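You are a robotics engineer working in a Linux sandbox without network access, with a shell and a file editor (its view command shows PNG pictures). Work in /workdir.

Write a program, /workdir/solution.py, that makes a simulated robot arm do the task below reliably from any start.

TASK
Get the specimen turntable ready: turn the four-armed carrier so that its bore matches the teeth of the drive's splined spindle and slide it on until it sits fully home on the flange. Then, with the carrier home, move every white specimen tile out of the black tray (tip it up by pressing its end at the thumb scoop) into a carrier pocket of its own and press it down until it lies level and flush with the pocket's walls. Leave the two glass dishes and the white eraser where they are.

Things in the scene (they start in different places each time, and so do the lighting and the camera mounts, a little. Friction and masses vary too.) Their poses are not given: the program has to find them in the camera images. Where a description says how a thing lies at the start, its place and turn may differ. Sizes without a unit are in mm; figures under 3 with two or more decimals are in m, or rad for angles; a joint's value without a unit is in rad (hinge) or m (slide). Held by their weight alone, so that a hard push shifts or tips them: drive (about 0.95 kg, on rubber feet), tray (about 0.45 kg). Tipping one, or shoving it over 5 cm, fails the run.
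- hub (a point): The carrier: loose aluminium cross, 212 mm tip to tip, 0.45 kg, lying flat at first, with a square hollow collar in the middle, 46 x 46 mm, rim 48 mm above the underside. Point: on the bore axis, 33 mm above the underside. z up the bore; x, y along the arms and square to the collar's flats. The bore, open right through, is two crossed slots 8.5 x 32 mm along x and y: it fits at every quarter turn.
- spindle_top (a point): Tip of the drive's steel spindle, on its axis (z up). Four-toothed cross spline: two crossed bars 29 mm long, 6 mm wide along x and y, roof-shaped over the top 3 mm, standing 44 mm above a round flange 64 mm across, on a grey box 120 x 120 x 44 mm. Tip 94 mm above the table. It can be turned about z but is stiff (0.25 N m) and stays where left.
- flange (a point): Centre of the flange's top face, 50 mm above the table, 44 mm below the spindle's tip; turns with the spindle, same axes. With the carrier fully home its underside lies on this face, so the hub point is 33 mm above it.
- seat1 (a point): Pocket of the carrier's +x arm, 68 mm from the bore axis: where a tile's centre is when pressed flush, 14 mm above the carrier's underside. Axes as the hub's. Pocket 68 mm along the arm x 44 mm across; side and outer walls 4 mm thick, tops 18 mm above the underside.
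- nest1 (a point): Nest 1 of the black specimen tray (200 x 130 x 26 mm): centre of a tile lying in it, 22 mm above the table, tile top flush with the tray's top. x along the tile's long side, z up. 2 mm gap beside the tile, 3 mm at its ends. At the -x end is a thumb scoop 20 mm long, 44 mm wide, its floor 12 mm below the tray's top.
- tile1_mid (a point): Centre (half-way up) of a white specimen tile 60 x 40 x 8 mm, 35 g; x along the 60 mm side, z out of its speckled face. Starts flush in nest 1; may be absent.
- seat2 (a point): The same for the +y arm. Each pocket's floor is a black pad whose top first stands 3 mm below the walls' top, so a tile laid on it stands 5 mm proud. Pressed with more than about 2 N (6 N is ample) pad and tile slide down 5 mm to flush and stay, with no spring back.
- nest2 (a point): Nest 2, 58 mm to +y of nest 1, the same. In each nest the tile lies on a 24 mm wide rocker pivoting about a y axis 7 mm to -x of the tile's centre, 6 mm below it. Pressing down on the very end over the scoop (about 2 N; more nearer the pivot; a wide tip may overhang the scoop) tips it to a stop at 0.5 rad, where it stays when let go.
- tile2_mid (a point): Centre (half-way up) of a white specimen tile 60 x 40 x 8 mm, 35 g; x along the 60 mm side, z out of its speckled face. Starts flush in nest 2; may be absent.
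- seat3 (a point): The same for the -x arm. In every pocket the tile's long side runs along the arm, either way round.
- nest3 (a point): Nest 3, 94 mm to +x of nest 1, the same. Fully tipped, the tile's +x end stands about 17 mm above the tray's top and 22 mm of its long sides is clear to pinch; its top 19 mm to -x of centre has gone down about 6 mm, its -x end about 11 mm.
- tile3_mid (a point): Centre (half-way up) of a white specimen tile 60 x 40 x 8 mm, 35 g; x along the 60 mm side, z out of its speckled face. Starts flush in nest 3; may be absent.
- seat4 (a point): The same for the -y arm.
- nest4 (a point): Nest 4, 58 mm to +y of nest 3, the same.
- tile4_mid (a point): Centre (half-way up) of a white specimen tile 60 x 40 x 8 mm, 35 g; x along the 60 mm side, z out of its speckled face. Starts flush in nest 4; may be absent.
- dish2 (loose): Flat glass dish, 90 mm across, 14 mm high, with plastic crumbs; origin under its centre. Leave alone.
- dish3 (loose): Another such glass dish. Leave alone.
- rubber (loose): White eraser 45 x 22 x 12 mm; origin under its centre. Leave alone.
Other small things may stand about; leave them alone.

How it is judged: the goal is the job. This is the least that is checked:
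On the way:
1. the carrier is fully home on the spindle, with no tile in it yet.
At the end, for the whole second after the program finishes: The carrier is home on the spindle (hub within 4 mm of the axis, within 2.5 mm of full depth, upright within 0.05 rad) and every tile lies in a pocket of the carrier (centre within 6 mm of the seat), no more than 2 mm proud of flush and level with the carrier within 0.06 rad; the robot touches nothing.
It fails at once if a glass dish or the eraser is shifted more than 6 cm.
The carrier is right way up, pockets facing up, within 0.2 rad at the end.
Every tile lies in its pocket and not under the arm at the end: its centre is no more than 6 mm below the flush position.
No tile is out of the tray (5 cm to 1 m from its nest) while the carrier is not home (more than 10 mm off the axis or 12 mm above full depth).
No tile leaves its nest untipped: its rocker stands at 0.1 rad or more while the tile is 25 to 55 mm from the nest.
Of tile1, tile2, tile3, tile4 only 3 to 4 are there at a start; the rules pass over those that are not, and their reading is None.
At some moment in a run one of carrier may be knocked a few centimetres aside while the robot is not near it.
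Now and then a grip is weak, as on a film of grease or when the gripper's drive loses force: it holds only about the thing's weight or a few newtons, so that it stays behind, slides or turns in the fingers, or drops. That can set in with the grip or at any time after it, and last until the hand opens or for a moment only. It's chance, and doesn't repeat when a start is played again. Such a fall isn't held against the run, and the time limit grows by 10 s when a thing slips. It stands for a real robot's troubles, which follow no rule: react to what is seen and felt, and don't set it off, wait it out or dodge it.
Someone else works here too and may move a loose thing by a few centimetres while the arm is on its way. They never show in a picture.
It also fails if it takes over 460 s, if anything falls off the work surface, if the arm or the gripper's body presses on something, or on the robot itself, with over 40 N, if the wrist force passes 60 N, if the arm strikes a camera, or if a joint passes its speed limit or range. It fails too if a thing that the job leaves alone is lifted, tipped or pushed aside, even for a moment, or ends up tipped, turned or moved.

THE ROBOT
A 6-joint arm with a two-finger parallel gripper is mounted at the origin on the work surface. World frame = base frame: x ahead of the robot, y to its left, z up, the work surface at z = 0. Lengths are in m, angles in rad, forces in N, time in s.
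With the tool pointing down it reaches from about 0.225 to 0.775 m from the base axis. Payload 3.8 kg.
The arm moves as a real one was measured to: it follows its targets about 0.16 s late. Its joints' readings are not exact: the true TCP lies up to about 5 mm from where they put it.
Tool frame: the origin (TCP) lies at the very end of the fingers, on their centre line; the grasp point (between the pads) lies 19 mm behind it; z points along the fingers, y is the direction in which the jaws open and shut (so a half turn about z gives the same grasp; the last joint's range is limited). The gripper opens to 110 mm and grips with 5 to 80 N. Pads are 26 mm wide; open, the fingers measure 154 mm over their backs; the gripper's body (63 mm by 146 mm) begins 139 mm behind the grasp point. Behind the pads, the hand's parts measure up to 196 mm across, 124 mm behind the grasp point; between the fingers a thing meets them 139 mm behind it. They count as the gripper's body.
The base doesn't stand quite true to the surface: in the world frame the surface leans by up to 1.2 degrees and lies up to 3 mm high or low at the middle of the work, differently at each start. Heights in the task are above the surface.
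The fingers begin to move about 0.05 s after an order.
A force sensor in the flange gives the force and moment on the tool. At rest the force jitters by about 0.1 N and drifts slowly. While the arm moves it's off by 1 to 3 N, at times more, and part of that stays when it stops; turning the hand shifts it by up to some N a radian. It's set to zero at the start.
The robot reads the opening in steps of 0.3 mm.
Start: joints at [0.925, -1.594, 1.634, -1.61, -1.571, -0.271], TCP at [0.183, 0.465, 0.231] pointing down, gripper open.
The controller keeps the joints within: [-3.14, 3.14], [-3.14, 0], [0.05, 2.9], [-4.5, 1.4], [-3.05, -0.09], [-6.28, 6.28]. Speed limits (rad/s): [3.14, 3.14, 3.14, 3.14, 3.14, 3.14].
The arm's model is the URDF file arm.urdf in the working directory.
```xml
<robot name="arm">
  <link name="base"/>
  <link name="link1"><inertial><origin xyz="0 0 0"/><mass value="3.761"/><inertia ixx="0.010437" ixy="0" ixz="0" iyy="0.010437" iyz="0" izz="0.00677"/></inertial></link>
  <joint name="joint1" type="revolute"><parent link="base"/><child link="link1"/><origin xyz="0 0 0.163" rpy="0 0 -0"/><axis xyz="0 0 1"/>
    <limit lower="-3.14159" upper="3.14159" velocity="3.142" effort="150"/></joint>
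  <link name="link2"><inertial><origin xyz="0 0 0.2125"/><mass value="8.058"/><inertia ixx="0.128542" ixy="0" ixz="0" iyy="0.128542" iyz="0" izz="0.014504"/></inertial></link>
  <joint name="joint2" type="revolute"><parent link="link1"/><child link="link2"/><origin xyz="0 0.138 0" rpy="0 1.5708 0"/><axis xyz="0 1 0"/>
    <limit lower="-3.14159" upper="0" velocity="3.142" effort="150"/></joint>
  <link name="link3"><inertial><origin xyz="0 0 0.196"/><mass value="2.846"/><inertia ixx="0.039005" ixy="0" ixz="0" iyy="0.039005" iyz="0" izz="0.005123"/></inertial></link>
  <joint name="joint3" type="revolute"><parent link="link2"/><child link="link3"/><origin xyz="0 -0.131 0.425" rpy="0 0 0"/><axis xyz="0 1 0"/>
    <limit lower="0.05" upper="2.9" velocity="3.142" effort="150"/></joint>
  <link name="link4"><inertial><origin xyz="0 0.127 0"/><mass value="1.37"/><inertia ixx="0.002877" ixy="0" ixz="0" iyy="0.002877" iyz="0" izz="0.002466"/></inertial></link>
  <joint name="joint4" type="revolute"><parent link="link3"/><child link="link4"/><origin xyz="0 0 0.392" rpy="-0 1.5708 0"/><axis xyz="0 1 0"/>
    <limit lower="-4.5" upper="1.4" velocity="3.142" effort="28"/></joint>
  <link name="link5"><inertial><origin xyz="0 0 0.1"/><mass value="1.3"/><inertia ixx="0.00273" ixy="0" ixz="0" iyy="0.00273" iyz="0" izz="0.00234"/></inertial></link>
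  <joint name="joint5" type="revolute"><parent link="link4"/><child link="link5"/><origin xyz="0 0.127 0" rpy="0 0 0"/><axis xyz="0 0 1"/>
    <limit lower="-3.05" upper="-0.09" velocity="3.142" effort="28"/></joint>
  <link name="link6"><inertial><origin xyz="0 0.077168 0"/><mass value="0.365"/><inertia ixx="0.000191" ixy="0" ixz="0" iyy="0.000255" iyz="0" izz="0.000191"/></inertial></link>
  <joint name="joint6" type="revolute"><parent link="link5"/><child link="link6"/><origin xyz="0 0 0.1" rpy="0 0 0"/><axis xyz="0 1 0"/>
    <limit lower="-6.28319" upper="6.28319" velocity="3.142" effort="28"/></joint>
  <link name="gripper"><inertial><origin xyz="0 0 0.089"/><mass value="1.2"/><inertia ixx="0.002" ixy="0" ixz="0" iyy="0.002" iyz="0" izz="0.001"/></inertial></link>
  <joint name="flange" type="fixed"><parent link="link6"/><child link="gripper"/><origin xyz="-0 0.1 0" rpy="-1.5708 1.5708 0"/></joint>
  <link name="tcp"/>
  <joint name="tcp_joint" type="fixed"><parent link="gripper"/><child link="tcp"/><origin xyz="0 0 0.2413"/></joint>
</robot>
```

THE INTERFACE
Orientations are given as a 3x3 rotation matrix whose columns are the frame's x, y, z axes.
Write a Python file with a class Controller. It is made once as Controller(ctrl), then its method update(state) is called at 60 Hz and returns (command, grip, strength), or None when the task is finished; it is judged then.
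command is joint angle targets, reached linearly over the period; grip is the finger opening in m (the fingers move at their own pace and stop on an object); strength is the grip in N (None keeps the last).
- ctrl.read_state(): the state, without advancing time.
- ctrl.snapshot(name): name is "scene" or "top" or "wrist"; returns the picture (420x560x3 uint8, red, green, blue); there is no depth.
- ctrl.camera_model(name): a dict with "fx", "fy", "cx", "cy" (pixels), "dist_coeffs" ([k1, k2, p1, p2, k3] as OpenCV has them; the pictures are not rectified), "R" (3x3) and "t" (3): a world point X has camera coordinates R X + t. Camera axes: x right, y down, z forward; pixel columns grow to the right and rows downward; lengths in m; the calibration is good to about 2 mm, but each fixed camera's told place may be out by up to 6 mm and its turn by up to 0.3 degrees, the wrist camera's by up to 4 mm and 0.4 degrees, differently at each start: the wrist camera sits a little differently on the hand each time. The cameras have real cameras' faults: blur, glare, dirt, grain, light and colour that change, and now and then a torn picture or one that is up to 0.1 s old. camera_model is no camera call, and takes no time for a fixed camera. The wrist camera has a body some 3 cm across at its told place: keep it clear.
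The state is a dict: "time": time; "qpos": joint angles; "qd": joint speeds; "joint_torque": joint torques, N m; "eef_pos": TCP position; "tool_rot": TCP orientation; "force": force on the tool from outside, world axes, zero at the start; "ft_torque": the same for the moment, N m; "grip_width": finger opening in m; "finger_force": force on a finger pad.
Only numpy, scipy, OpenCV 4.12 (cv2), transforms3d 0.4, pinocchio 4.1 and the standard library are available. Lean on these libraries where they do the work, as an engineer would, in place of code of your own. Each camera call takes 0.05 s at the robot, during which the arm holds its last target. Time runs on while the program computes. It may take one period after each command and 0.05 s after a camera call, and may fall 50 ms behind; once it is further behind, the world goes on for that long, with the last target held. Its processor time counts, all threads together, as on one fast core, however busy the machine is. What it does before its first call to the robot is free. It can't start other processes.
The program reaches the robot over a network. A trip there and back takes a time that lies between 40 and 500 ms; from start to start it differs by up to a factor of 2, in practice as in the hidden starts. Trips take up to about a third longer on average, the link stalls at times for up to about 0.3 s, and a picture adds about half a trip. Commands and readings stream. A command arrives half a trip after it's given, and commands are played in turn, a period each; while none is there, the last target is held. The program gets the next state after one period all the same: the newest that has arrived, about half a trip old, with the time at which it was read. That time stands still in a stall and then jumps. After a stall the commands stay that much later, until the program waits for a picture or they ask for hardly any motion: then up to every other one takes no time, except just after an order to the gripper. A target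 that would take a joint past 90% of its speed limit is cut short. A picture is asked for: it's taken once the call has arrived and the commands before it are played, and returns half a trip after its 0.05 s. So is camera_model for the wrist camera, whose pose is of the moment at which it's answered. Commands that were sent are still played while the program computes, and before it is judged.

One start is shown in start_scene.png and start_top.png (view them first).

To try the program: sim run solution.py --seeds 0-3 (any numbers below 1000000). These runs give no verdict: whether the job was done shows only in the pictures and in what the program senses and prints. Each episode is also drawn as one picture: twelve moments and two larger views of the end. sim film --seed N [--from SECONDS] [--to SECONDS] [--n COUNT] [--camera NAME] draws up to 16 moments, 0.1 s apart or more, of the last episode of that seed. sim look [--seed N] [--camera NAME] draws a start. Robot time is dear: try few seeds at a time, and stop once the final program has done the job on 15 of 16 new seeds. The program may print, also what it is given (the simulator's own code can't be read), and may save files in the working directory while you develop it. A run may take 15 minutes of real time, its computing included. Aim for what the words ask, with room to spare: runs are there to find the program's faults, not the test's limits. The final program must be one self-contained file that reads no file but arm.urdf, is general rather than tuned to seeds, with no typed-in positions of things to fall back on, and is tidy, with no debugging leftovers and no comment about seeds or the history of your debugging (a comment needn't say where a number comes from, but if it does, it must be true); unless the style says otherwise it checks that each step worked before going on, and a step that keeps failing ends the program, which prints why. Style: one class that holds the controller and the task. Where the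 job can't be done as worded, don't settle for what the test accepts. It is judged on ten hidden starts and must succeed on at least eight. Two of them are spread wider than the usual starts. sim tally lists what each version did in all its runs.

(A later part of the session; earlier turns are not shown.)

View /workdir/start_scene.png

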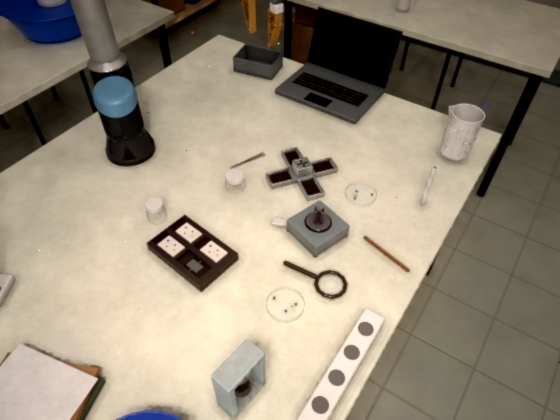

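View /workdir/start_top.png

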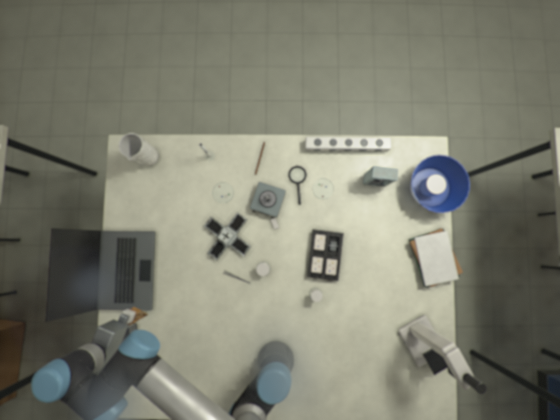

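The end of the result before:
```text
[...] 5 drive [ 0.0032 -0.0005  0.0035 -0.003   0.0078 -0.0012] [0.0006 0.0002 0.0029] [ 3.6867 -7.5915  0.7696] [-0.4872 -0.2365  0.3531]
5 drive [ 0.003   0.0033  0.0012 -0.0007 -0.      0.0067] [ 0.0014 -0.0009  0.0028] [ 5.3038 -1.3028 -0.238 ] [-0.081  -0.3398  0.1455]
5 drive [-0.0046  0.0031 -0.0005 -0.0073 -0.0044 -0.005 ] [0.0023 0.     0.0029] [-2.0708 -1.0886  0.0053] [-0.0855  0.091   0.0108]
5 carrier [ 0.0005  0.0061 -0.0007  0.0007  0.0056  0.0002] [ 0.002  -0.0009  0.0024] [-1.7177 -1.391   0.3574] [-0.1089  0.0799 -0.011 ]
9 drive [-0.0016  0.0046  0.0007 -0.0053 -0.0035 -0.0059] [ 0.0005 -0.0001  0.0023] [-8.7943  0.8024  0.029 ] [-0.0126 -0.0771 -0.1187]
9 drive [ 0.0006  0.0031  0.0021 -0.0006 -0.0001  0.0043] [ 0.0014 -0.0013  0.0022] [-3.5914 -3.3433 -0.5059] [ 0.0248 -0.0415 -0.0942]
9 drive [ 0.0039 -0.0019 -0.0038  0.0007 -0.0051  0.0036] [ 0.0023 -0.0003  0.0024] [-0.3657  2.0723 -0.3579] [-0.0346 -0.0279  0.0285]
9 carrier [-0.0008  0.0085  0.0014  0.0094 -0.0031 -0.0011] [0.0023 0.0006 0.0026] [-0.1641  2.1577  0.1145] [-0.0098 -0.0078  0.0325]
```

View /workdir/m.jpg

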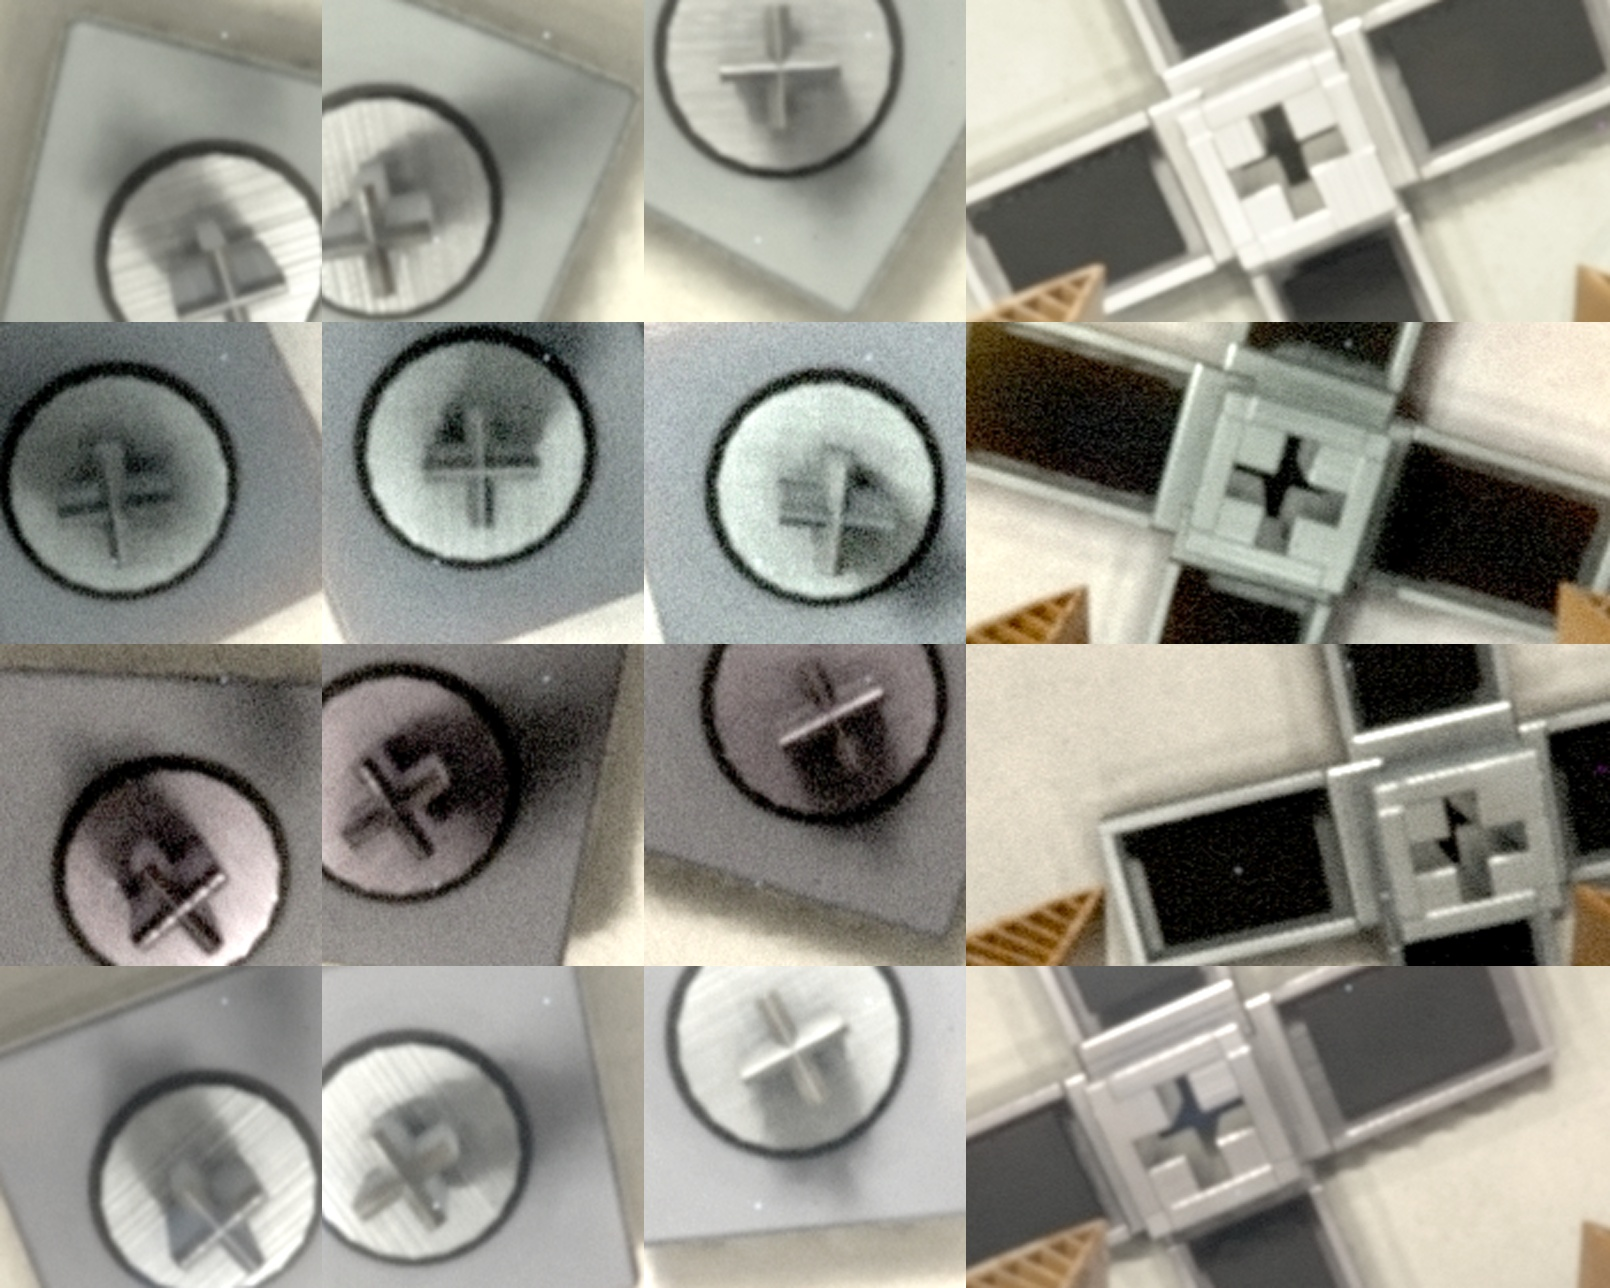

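```bash
cd /workdir; cat > dev/vis.py <<'E'
exec(open('/workdir/dev/base.py').read())
from scipy.optimize import least_squares
from numpy.linalg import inv,norm
MM=1e-3
def apply(T,P): return P@T[:3,:3].T+T[:3,3]
def nudge(d):
    T=np.eye(4);T[:3,:3]=pin.exp3(np.asarray(d[3:6],float));T[:3,3]=d[:3];return T
def line(a,b,z,signed=1,step=4.):
    a,b=np.array(a,float),np.array(b,float);L=norm(b-a);n=max(1,int(L/step-.5))
    u=.5+(np.arange(n)-(n-1)/2)*step/L
    return np.c_[(a+np.outer(u,b-a))*MM,np.tile([z*MM,*(b-a)/L,0,signed],(n,1))]
def box(l,w,z,bright,signed=1):
    c=[(l/2,w/2),(-l/2,w/2),(-l/2,-w/2),(l/2,-w/2)][::1 if bright else -1]
    return np.vstack([line(c[i-1],c[i],z,signed) for i in range(4)])
def ring(r,z,bright,n=48,c=(0,0)):
    a=np.arange(n)*2*np.pi/n;s=1 if bright else -1
    return np.c_[(c[0]+r*np.cos(a))*MM,(c[1]+r*np.sin(a))*MM,a*0+z*MM,-s*np.sin(a),s*np.cos(a),a*0,a*0+1]
def placed(T,E): return np.c_[apply(T,E[:,:3]),E[:,3:6]@T[:3,:3].T,E[:,6]]
TILE=box(60,40,4,True)
NESTS=[pose(x*MM,y*MM,.022) for x in(-43,51) for y in(-29,29)]
TRAY=np.vstack([box(200,130,26,False)]+[placed(N,TILE) for N in NESTS])
TILES=np.vstack([placed(N,TILE) for N in NESTS])
ARM=np.vstack([line((38,22),(98,22),18),line((98,-22),(38,-22),18),line((102,20),(102,-20),18),line((34,-20),(34,20),18)])
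CARRIER=np.vstack([placed(pose(yaw=k*np.pi/2),ARM) for k in range(4)])
DRIVE=np.vstack([box(120,120,44,False),ring(32,50,True),ring(36,45,False)])
K=np.array([426.6967,283.4433,207.4467])
def proj(P): return P[...,:2]/P[...,2:]*K[0]+K[1:]
def sample(im,uv): return cv2.remap(im,uv.astype('f4'),None,cv2.INTER_LINEAR)
def load(s):
    D=pickle.load(open(f'/workdir/data/v{s}.pkl','rb'))
    class C:
        def read_state(s): return {'qpos':D['q0']}
    Base.run=lambda s:None;b=Base(C());W=np.eye(4);W[:3,:3]=D['wm']['R'];W[:3,3]=D['wm']['t'];M=inv(W@b.T);V={}
    for n,im,st,q in D['views']:
        g=im.astype('f4').mean(2);g=cv2.GaussianBlur(g/np.percentile(g,90),(0,0),.7).astype('f4');mask=np.ones(g.shape,'f4');mask[375:]=0
        for sg in(-1,1):
            w=st['grip_width']/2
            P=np.array([(x,sg*(w+y),z) for x in(-.017,.017) for y,z in[(-.003,.002),(.007,.002),(-.003,-.14),(.04,-.14),(.033,-.08)]])
            cv2.fillConvexPoly(mask,cv2.convexHull(proj(apply(inv(M),P)).astype('i4')),0)
        V.setdefault(n,[]).append(dict(g=g,rgb=im,T=b.fk(q),mask=mask))
    return D,M,V
def fit(E,V,T0,M0,so,sm=None,reach=(12,8,5,3,3,2,2)):
    sig=np.r_[so,.5,sm if sm is not None else []];x=np.zeros(len(sig))
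    def un(x):
        d=x*sig;return T0@nudge(d),(M0@nudge(d[7:]) if sm is not None else M0),d[6]
    def px(x,P):
        T,M,_=un(x);return np.array([proj(apply(inv(v['T']@M)@T,P)) for v in V])
    for r in reach:
        u=px(x,E[:,:3]);t=px(x,E[:,:3]+E[:,3:6]*MM)-u;t/=norm(t,axis=-1,keepdims=True);n=t[...,::-1]*[1,-1]
        o=np.arange(-r-2,r+2.1,.5);W=[];O=[]
        for v,u_,t_,n_ in zip(V,u,t,n):
            p=u_[:,None]+n_[:,None]*o[:,None]
            pr=sum(sample(v['g'],p+k*t_[:,None]) for k in(-2,-1,0,1,2))/5;gr=(pr[:,3:]-pr[:,:-3]);oo=(o[3:]+o[:-3])/2
            gr=np.where(E[:,6:]>0,gr,abs(gr));i=gr[:,1:-1].argmax(1)+1;a,b,c=[gr[np.arange(len(E)),i+k] for k in(-1,0,1)]
            ok=(b>=a)&(b>=c)&(b>.01)&(sample(v['mask'],p).min(1)>.99)
            O.append(oo[i]+np.clip(.25*(a-c)/np.minimum(a-2*b+c,-1e-6),-.5,.5));W.append(ok*np.clip(b/.06,0,1))
        O=np.array(O);W=np.array(W);tg=u+n*O[...,None]
        res=lambda x:((px(x,E[:,:3])-tg)*n).sum(-1)-un(x)[2]*E[:,6]
        for _ in range(2):
            w=W/np.sqrt(1+(res(x)/(r/4))**2)
            x=least_squares(lambda x:np.r_[(w*res(x)).ravel(),x],x,method='lm',max_nfev=3*len(x)).x
    e=res(x);return *un(x),np.median(abs(e[W>.5])),((abs(e)<1)&(W>.5)).mean()
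def ortho(v,T,M,z,h=115,res=.25,c=(0,0)):
    X,Y=np.meshgrid(np.arange(-h,h,res)+c[0],np.arange(h,-h,-res)+c[1]);u=proj(apply(inv(v['T']@M)@T,np.stack([X,Y,X*0+z],-1)*MM))
    m=sample(v['mask'],u)[...,None];return sample(v['rgb'].astype('f4')/np.percentile(v['rgb'],90,axis=(0,1)).astype('f4'),u)*m,m
def six(T): return np.r_[T[:3,3]*1e3,np.degrees(pin.rpy.matrixToRpy(T[:3,:3]))]
E
cat > dev/a1.py <<'E'
exec(open('dev/vis.py').read())
np.set_printoptions(precision=2)
A={}
def acc(k,r): A[k]=[a+b for a,b in zip(A.get(k,(0,1e-6)),r)]
for s in(0,1,5,9):
    D,M0,V=load(s);so=[.01,.01,.01,.02,.02,.1]
    x,y,a,_=D['O']['tray'];T=pose(x,y,0,a)@pose(.008)
    if np.cos(a)<0:T=T@pose(yaw=np.pi)
    t=time.time();T,M,*r=fit(TILES,V['tray'],T@pose(-.004),M0,so,[.003]*3+[.005]*3,(20,12,8,5,3,3,2,2));print(s,'tray',six(T),six(inv(M0)@M),np.array(r),time.time()-t)
    for v in V['tray']+V['closed']+V['touch']:
        T1,_,*r=fit(TILES,[v],T,M,so);print('   ',six(T1),np.array(r))
    L=D['log'];i=np.argmax(L[:,-1]>.1);print('   touch',L[i,3]*1e3-26)
    for v in V['tray']:acc('tray',ortho(v,T,M,26))
    for v in V['drive']:acc('f%d'%s,ortho(dict(v,mask=v['mask']*0+1),v['T']@DOWN,M,0,h=70,res=.152))
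    for n,E,z in(('drive',DRIVE,50),('carrier',CARRIER,18)):
        x,y,a,_=D['O'][n];T,_,*r=fit(E,V[n],pose(x,y,0,a),M,so,reach=(30,20,12,8,5,3,3,2,2));print(s,n,six(T),np.array(r))
        for v in V[n]:
            T1,_,*r=fit(E,[v],T,M,so);print('   ',six(T1),np.array(r))
            if r[2]>.5:
                acc(n,ortho(v,T,M,z)); acc(n+'2',ortho(v,T,M,48 if n=='carrier' else 44,h=57.5,res=.125))
im=lambda k:(np.clip(A[k][0]/A[k][1]/1.2,0,1)**.7*255).astype('u1')[...,::-1]
cv2.imwrite('m.jpg',np.vstack([np.hstack([im('tray'),im('carrier')]),np.hstack([im('drive2'),im('carrier2')])[150:-150]]))
cv2.imwrite('f.jpg',np.hstack([im('f%d'%s)[:,300:620] for s in(0,1,5,9)]))
pickle.dump(A,open('data/A.pkl','wb'))
E
python3 dev/a1.py
```

View /workdir/m.jpg

View /workdir/f.jpg

```text
0 tray [514.58 378.09   9.99   1.84  -0.54   3.21] [-0.59 -0.5   0.81  0.11  0.07  0.03] [0.26 0.26 0.91] 0.10956525802612305
    [514.82 378.2   10.6    2.01  -0.61   3.27] [0.3  0.23 0.92]
    [514.9  378.29  10.97   2.14  -0.42   3.17] [0.14 0.16 0.9 ]
    [514.47 378.24   9.31   2.09  -0.69   3.2 ] [0.27 0.17 0.9 ]
    [514.29 378.02   9.03   2.33  -0.52   3.19] [0.37 0.13 0.6 ]
    [513.79 377.72   7.88   2.15  -0.35   3.21] [0.39 0.14 0.58]
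   touch 9.54668121957338
0 drive [573.9   19.12  -8.61   0.86  -0.66  69.49] [0.41 1.31 0.08]
    [573.66  18.68  -7.65   1.25  -0.75  67.37] [0.03 1.24 0.12]
    [576.28  20.6  -10.13   0.65  -0.83  71.18] [0.15 1.17 0.12]
    [573.72  18.69 -24.47   0.89  -1.3   69.34] [0.06 1.15 0.14]
0 carrier [ 551.74 -162.57    2.15    0.33   -0.54   30.81] [0.31 0.41 0.7 ]
    [ 551.87 -162.9     1.75    1.18   -0.36   30.86] [0.19 0.34 0.76]
    [ 551.56 -162.58    1.59    0.12   -0.95   30.87] [0.09 0.24 0.7 ]
    [ 551.65 -162.23    0.57   -0.15   -0.19   30.88] [0.08 0.25 0.75]
1 tray [ 558.32 -207.32    1.73    1.08    0.73   31.61] [ 2.27 -0.67  0.01 -0.03  0.16  0.02] [0.21 0.34 0.68] 0.1611335277557373
    [ 558.18 -206.98    1.77    1.94    0.47   31.55] [0.28 0.22 0.72]
    [ 558.14 -207.44    0.98    1.07    1.49   31.66] [0.32 0.4  0.74]
    [ 558.29 -207.43    1.36    0.22    0.84   31.73] [0.14 0.33 0.64]
    [ 558.05 -207.55    1.79    0.32    0.32   31.79] [0.22 0.13 0.41]
    [ 557.59 -207.44    0.72    0.4     0.45   31.82] [0.19 0.12 0.41]
   touch 2.4074057385895955
1 drive [617.16   6.92  -2.59   0.01   0.28  21.  ] [0.3  0.4  0.79]
    [617.04   6.52  -3.02  -1.13   0.8   21.03] [0.08 0.33 0.84]
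    [617.05   6.91  -3.82  -0.13  -0.07  20.97] [0.12 0.31 0.83]
    [617.45   6.98  -3.09   0.49   0.03  21.  ] [0.04 0.25 0.85]
1 carrier [502.12 205.89   1.65   0.91   0.12  80.9 ] [-0.05  0.29  0.87]
    [502.29 205.66   1.49   0.92   0.41  80.91] [-0.05  0.28  0.85]
    [502.06 205.92   1.27   0.86  -0.16  80.83] [-0.19  0.2   0.88]
    [501.97 206.16   1.     0.99  -0.01  80.92] [-0.12  0.34  0.95]
5 tray [453.93 179.53  -0.13   0.08  -1.1  -29.4 ] [-0.03  3.1   0.66 -0.13 -0.2  -0.04] [0.62 0.48 0.8 ] 0.11529231071472168
    [453.86 179.37  -0.68  -0.3   -1.21 -29.35] [0.64 0.49 0.85]
    [454.33 179.3    0.38  -0.15  -1.91 -29.34] [0.53 0.43 0.79]
    [454.26 179.02   2.11   1.09  -1.37 -29.75] [0.23 0.63 0.8 ]
    [454.78 178.49   3.65   1.69  -0.94 -30.21] [-0.22  0.24  0.51]
    [454.13 178.38   2.55   1.71  -0.66 -30.25] [-0.22  0.26  0.47]
   touch 4.244444686588064
5 drive [687.65 121.39  -3.83   0.75  -1.67  86.82] [0.2  1.7  0.08]
    [687.71 121.73   5.7    0.79  -2.1   86.38] [0.46 1.19 0.13]
    [690.   122.54   3.17   0.67  -1.81  89.98] [0.17 0.93 0.13]
    [687.14 123.4   -1.13   1.04  -2.34  87.35] [0.07 0.99 0.12]
5 carrier [ 495.99 -258.43   -5.79   -0.04    0.79   20.67] [0.18 0.48 0.24]
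    [ 494.97 -257.67   -0.03   -0.1     1.27   20.68] [0.24 0.15 0.3 ]
    [ 496.66 -258.42    1.69   -0.08    0.72   20.64] [-0.08  0.14  0.3 ]
    [ 495.49 -259.82    3.42    0.08    0.51   20.5 ] [0.21 0.1  0.27]
9 tray [ 524.68 -301.77    3.33   -0.24    0.34   -2.99] [-1.8   0.87  0.5  -0.16  0.02  0.01] [0.32 0.2  0.83] 0.12710046768188477
    [ 524.6  -301.74    3.31   -0.23    0.13   -2.95] [0.32 0.2  0.83]
    [ 524.64 -301.44    3.8     0.73    0.54   -3.04] [0.31 0.23 0.86]
    [ 524.68 -301.89    3.4    -0.66    0.52   -2.93] [0.31 0.17 0.84]
    [ 524.57 -302.27    3.59   -1.05    0.63   -2.93] [0.24 0.18 0.66]
    [ 524.04 -301.89    2.33   -0.95    0.68   -2.93] [0.23 0.18 0.63]
   touch 4.077952259627633
9 drive [551.97   2.76  -3.01   0.27  -0.27  12.99] [0.15 0.21 0.24]
    [552.15   2.16  -3.18   0.07  -0.39  13.06] [0.07 0.12 0.27]
    [555.3    2.73   5.73   0.11   0.03  13.11] [-0.05  0.45  0.2 ]
    [551.64   3.89  -2.59   0.76  -0.14  12.89] [0.33 0.24 0.29]
9 carrier [492.92 324.73  -0.82   0.2    0.51  30.41] [-0.    0.38  0.72]
    [493.03 324.72  -0.59   0.87   0.6   30.4 ] [-0.01  0.28  0.82]
    [492.86 324.61  -1.41  -0.36   0.27  30.49] [-0.03  0.22  0.68]
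    [491.64 325.6   -5.84   1.83   2.4   30.67] [-0.28  0.35  0.66]
```

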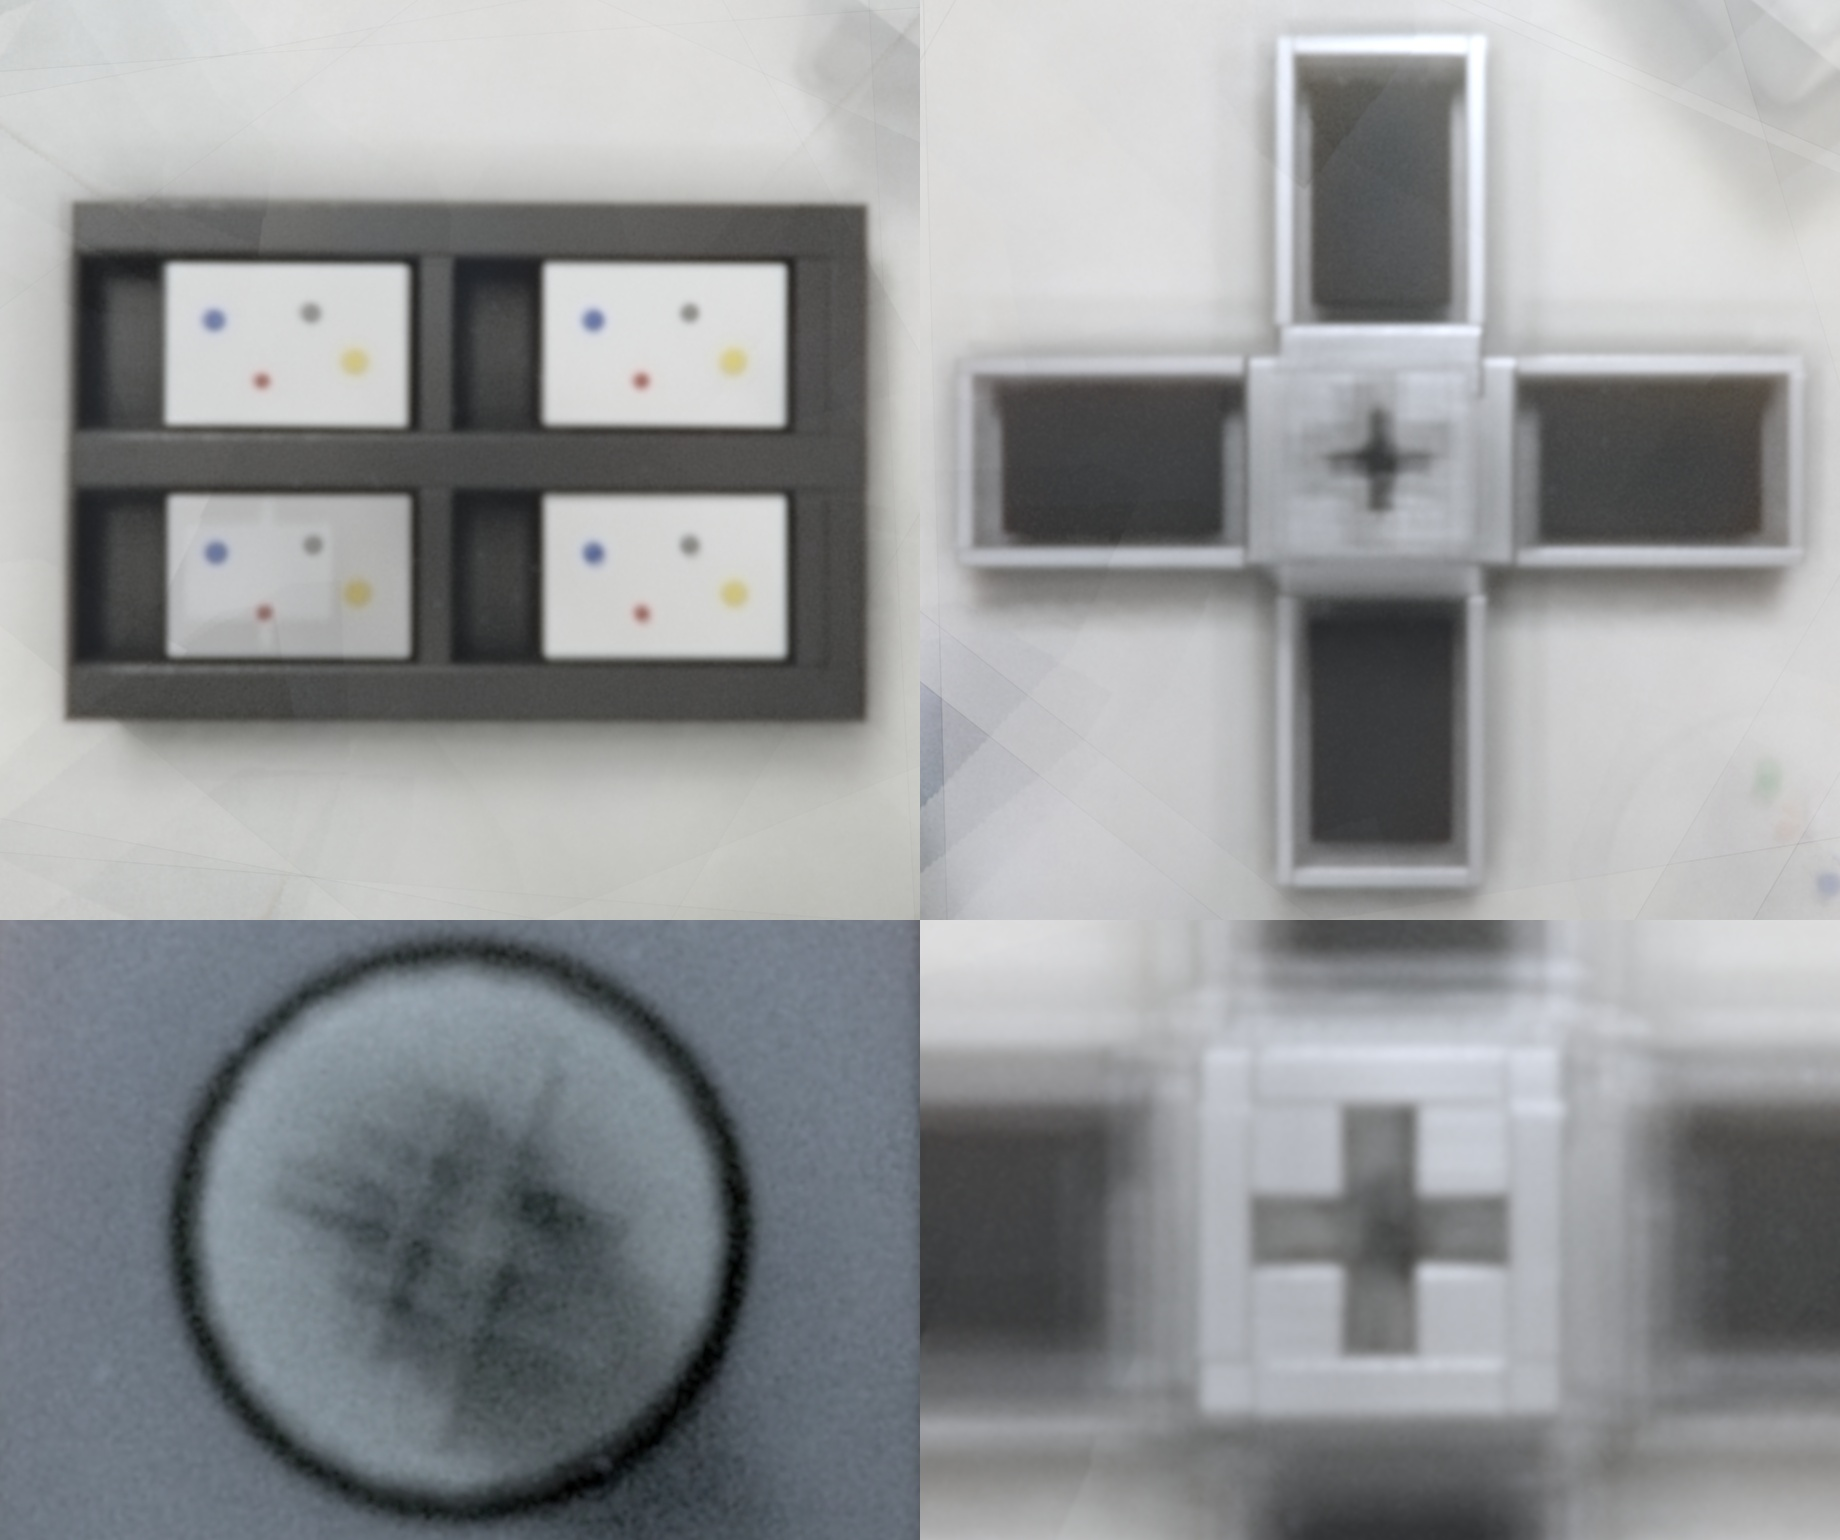

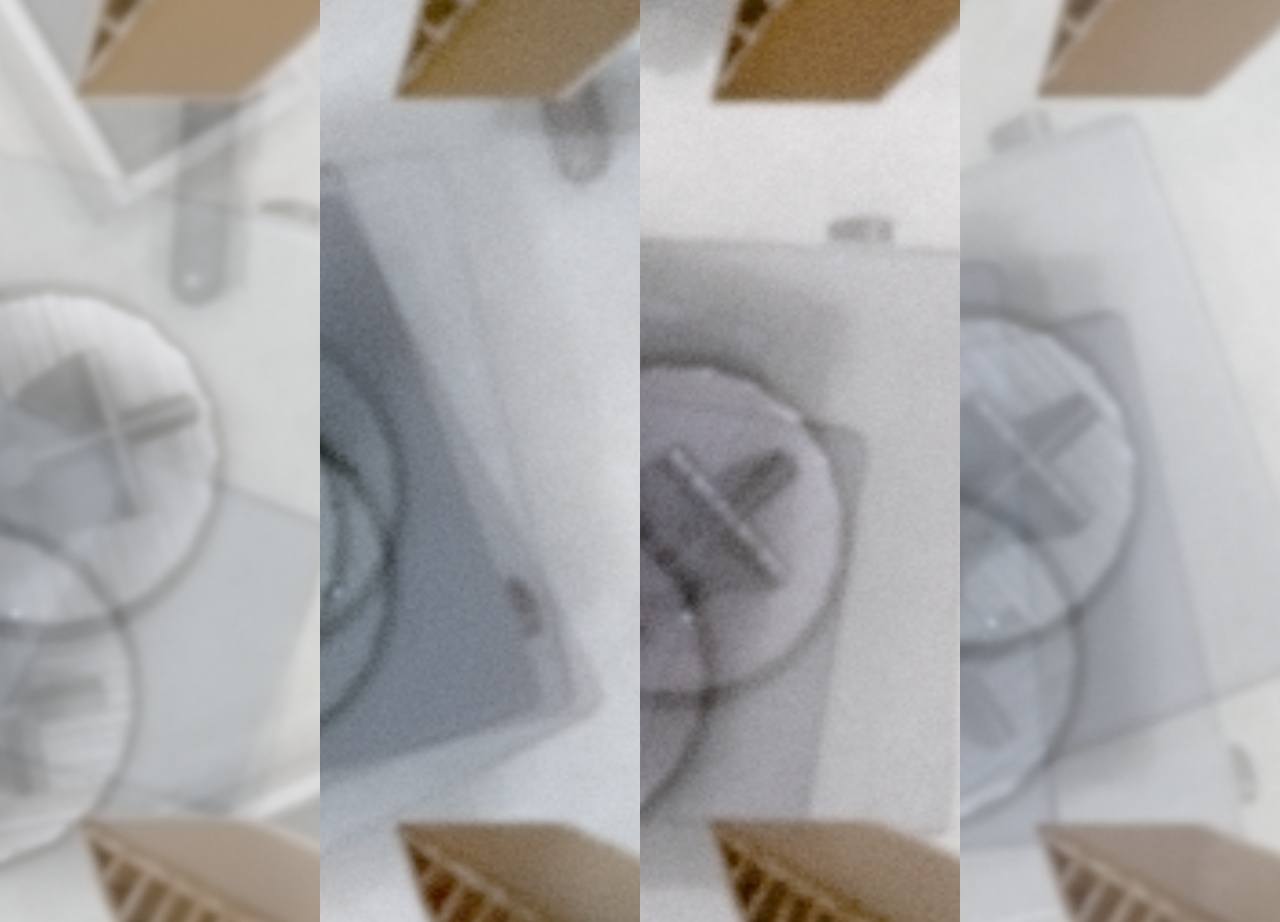

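```bash
cd /workdir; cat > dev/a2.py <<'E'
exec(open('dev/vis.py').read())
np.set_printoptions(precision=2)
out=[]
for s in(0,1,5,9):
    D,M0,V=load(s);so=[.01,.01,.01,.02,.02,.1]
    x,y,a,_=D['O']['tray'];T=pose(x,y,0,a)@pose(.008)
    if np.cos(a)<0:T=T@pose(yaw=np.pi)
    T,M,*r=fit(TILES,V['tray'],T@pose(-.004),M0,so,[.003]*3+[.005]*3,(20,12,8,5,3,3,2,2))
    if s in(5,9):
      for N in NESTS:
        print(s,*[six(inv(T@N)@fit(TILE,[v],T@N,M,[.003,.003,1e-5,1e-5,1e-5,.05])[0])[[0,1,5]] for v in V['tray']])
    r=[]
    for sg in(-1,1):
        X,Z=np.meshgrid(np.arange(-25,25,.25),np.arange(10,-120,-.25));u=proj(apply(inv(M),np.stack([X,X*0+sg*55.2,Z],-1)*MM))
        i=sum(sample(v['rgb'].astype('f4')/np.percentile(v['rgb'],90),u) for v in V['drive']+V['carrier'])/6
        r.append((np.clip(i,0,1)*255).astype('u1')[...,::-1])
        b=cv2.GaussianBlur(i[...,2],(0,0),2);print(s,sg,[float(np.diff(b[k,120:190]).argmax()*.25+5.125) for k in(50,80,120,160,200,280,360)])
    out+=r
cv2.imwrite('m.jpg',np.hstack(out))
E
python3 dev/a2.py
```

View /workdir/m.jpg

```text
0 -1 [12.375, 12.375, 12.375, 12.125, 12.125, 11.875, 11.875]
0 1 [15.125, 13.875, 13.875, 14.125, 14.125, 22.125, 15.625]
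1 -1 [11.875, 11.625, 12.125, 11.375, 11.625, 11.375, 12.125]
1 1 [13.875, 13.625, 13.125, 13.375, 13.125, 12.125, 11.625]
5 [ 0.12  0.23 -0.06] [ 0.11  0.32 -0.02] [ 0.13  0.24 -0.22]
5 [-0.09 -0.27 -0.65] [ 0.04 -0.15 -0.52] [-0.31 -0.09 -0.79]
5 [ 0.17 -0.82  0.28] [ 0.85 -0.64  0.29] [ 0.59 -1.41  0.04]
5 [-0.61  0.33 -0.95] [-0.17  0.41 -0.94] [-0.36 -0.01 -1.09]
5 -1 [12.125, 12.375, 11.875, 12.375, 11.875, 12.125, 11.875]
5 1 [12.125, 11.875, 12.125, 11.625, 12.125, 12.375, 11.875]
9 [-0.01  0.01  0.  ] [ 0.09 -0.05  0.  ] [ 0.13  0.04 -0.  ]
9 [-1.23  0.11  0.09] [-1.04  0.11  0.08] [-1.08  0.1   0.07]
9 [0.1  0.09 0.32] [ 0.42 -0.03  0.27] [0.29 0.13 0.3 ]
9 [-0.31 -0.29 -0.62] [-0.06 -0.37 -0.57] [-0.22 -0.31 -0.52]
9 -1 [12.375, 12.875, 12.875, 12.875, 13.125, 12.875, 13.125]
9 1 [12.625, 10.875, 20.375, 13.375, 13.375, 12.875, 11.625]
```

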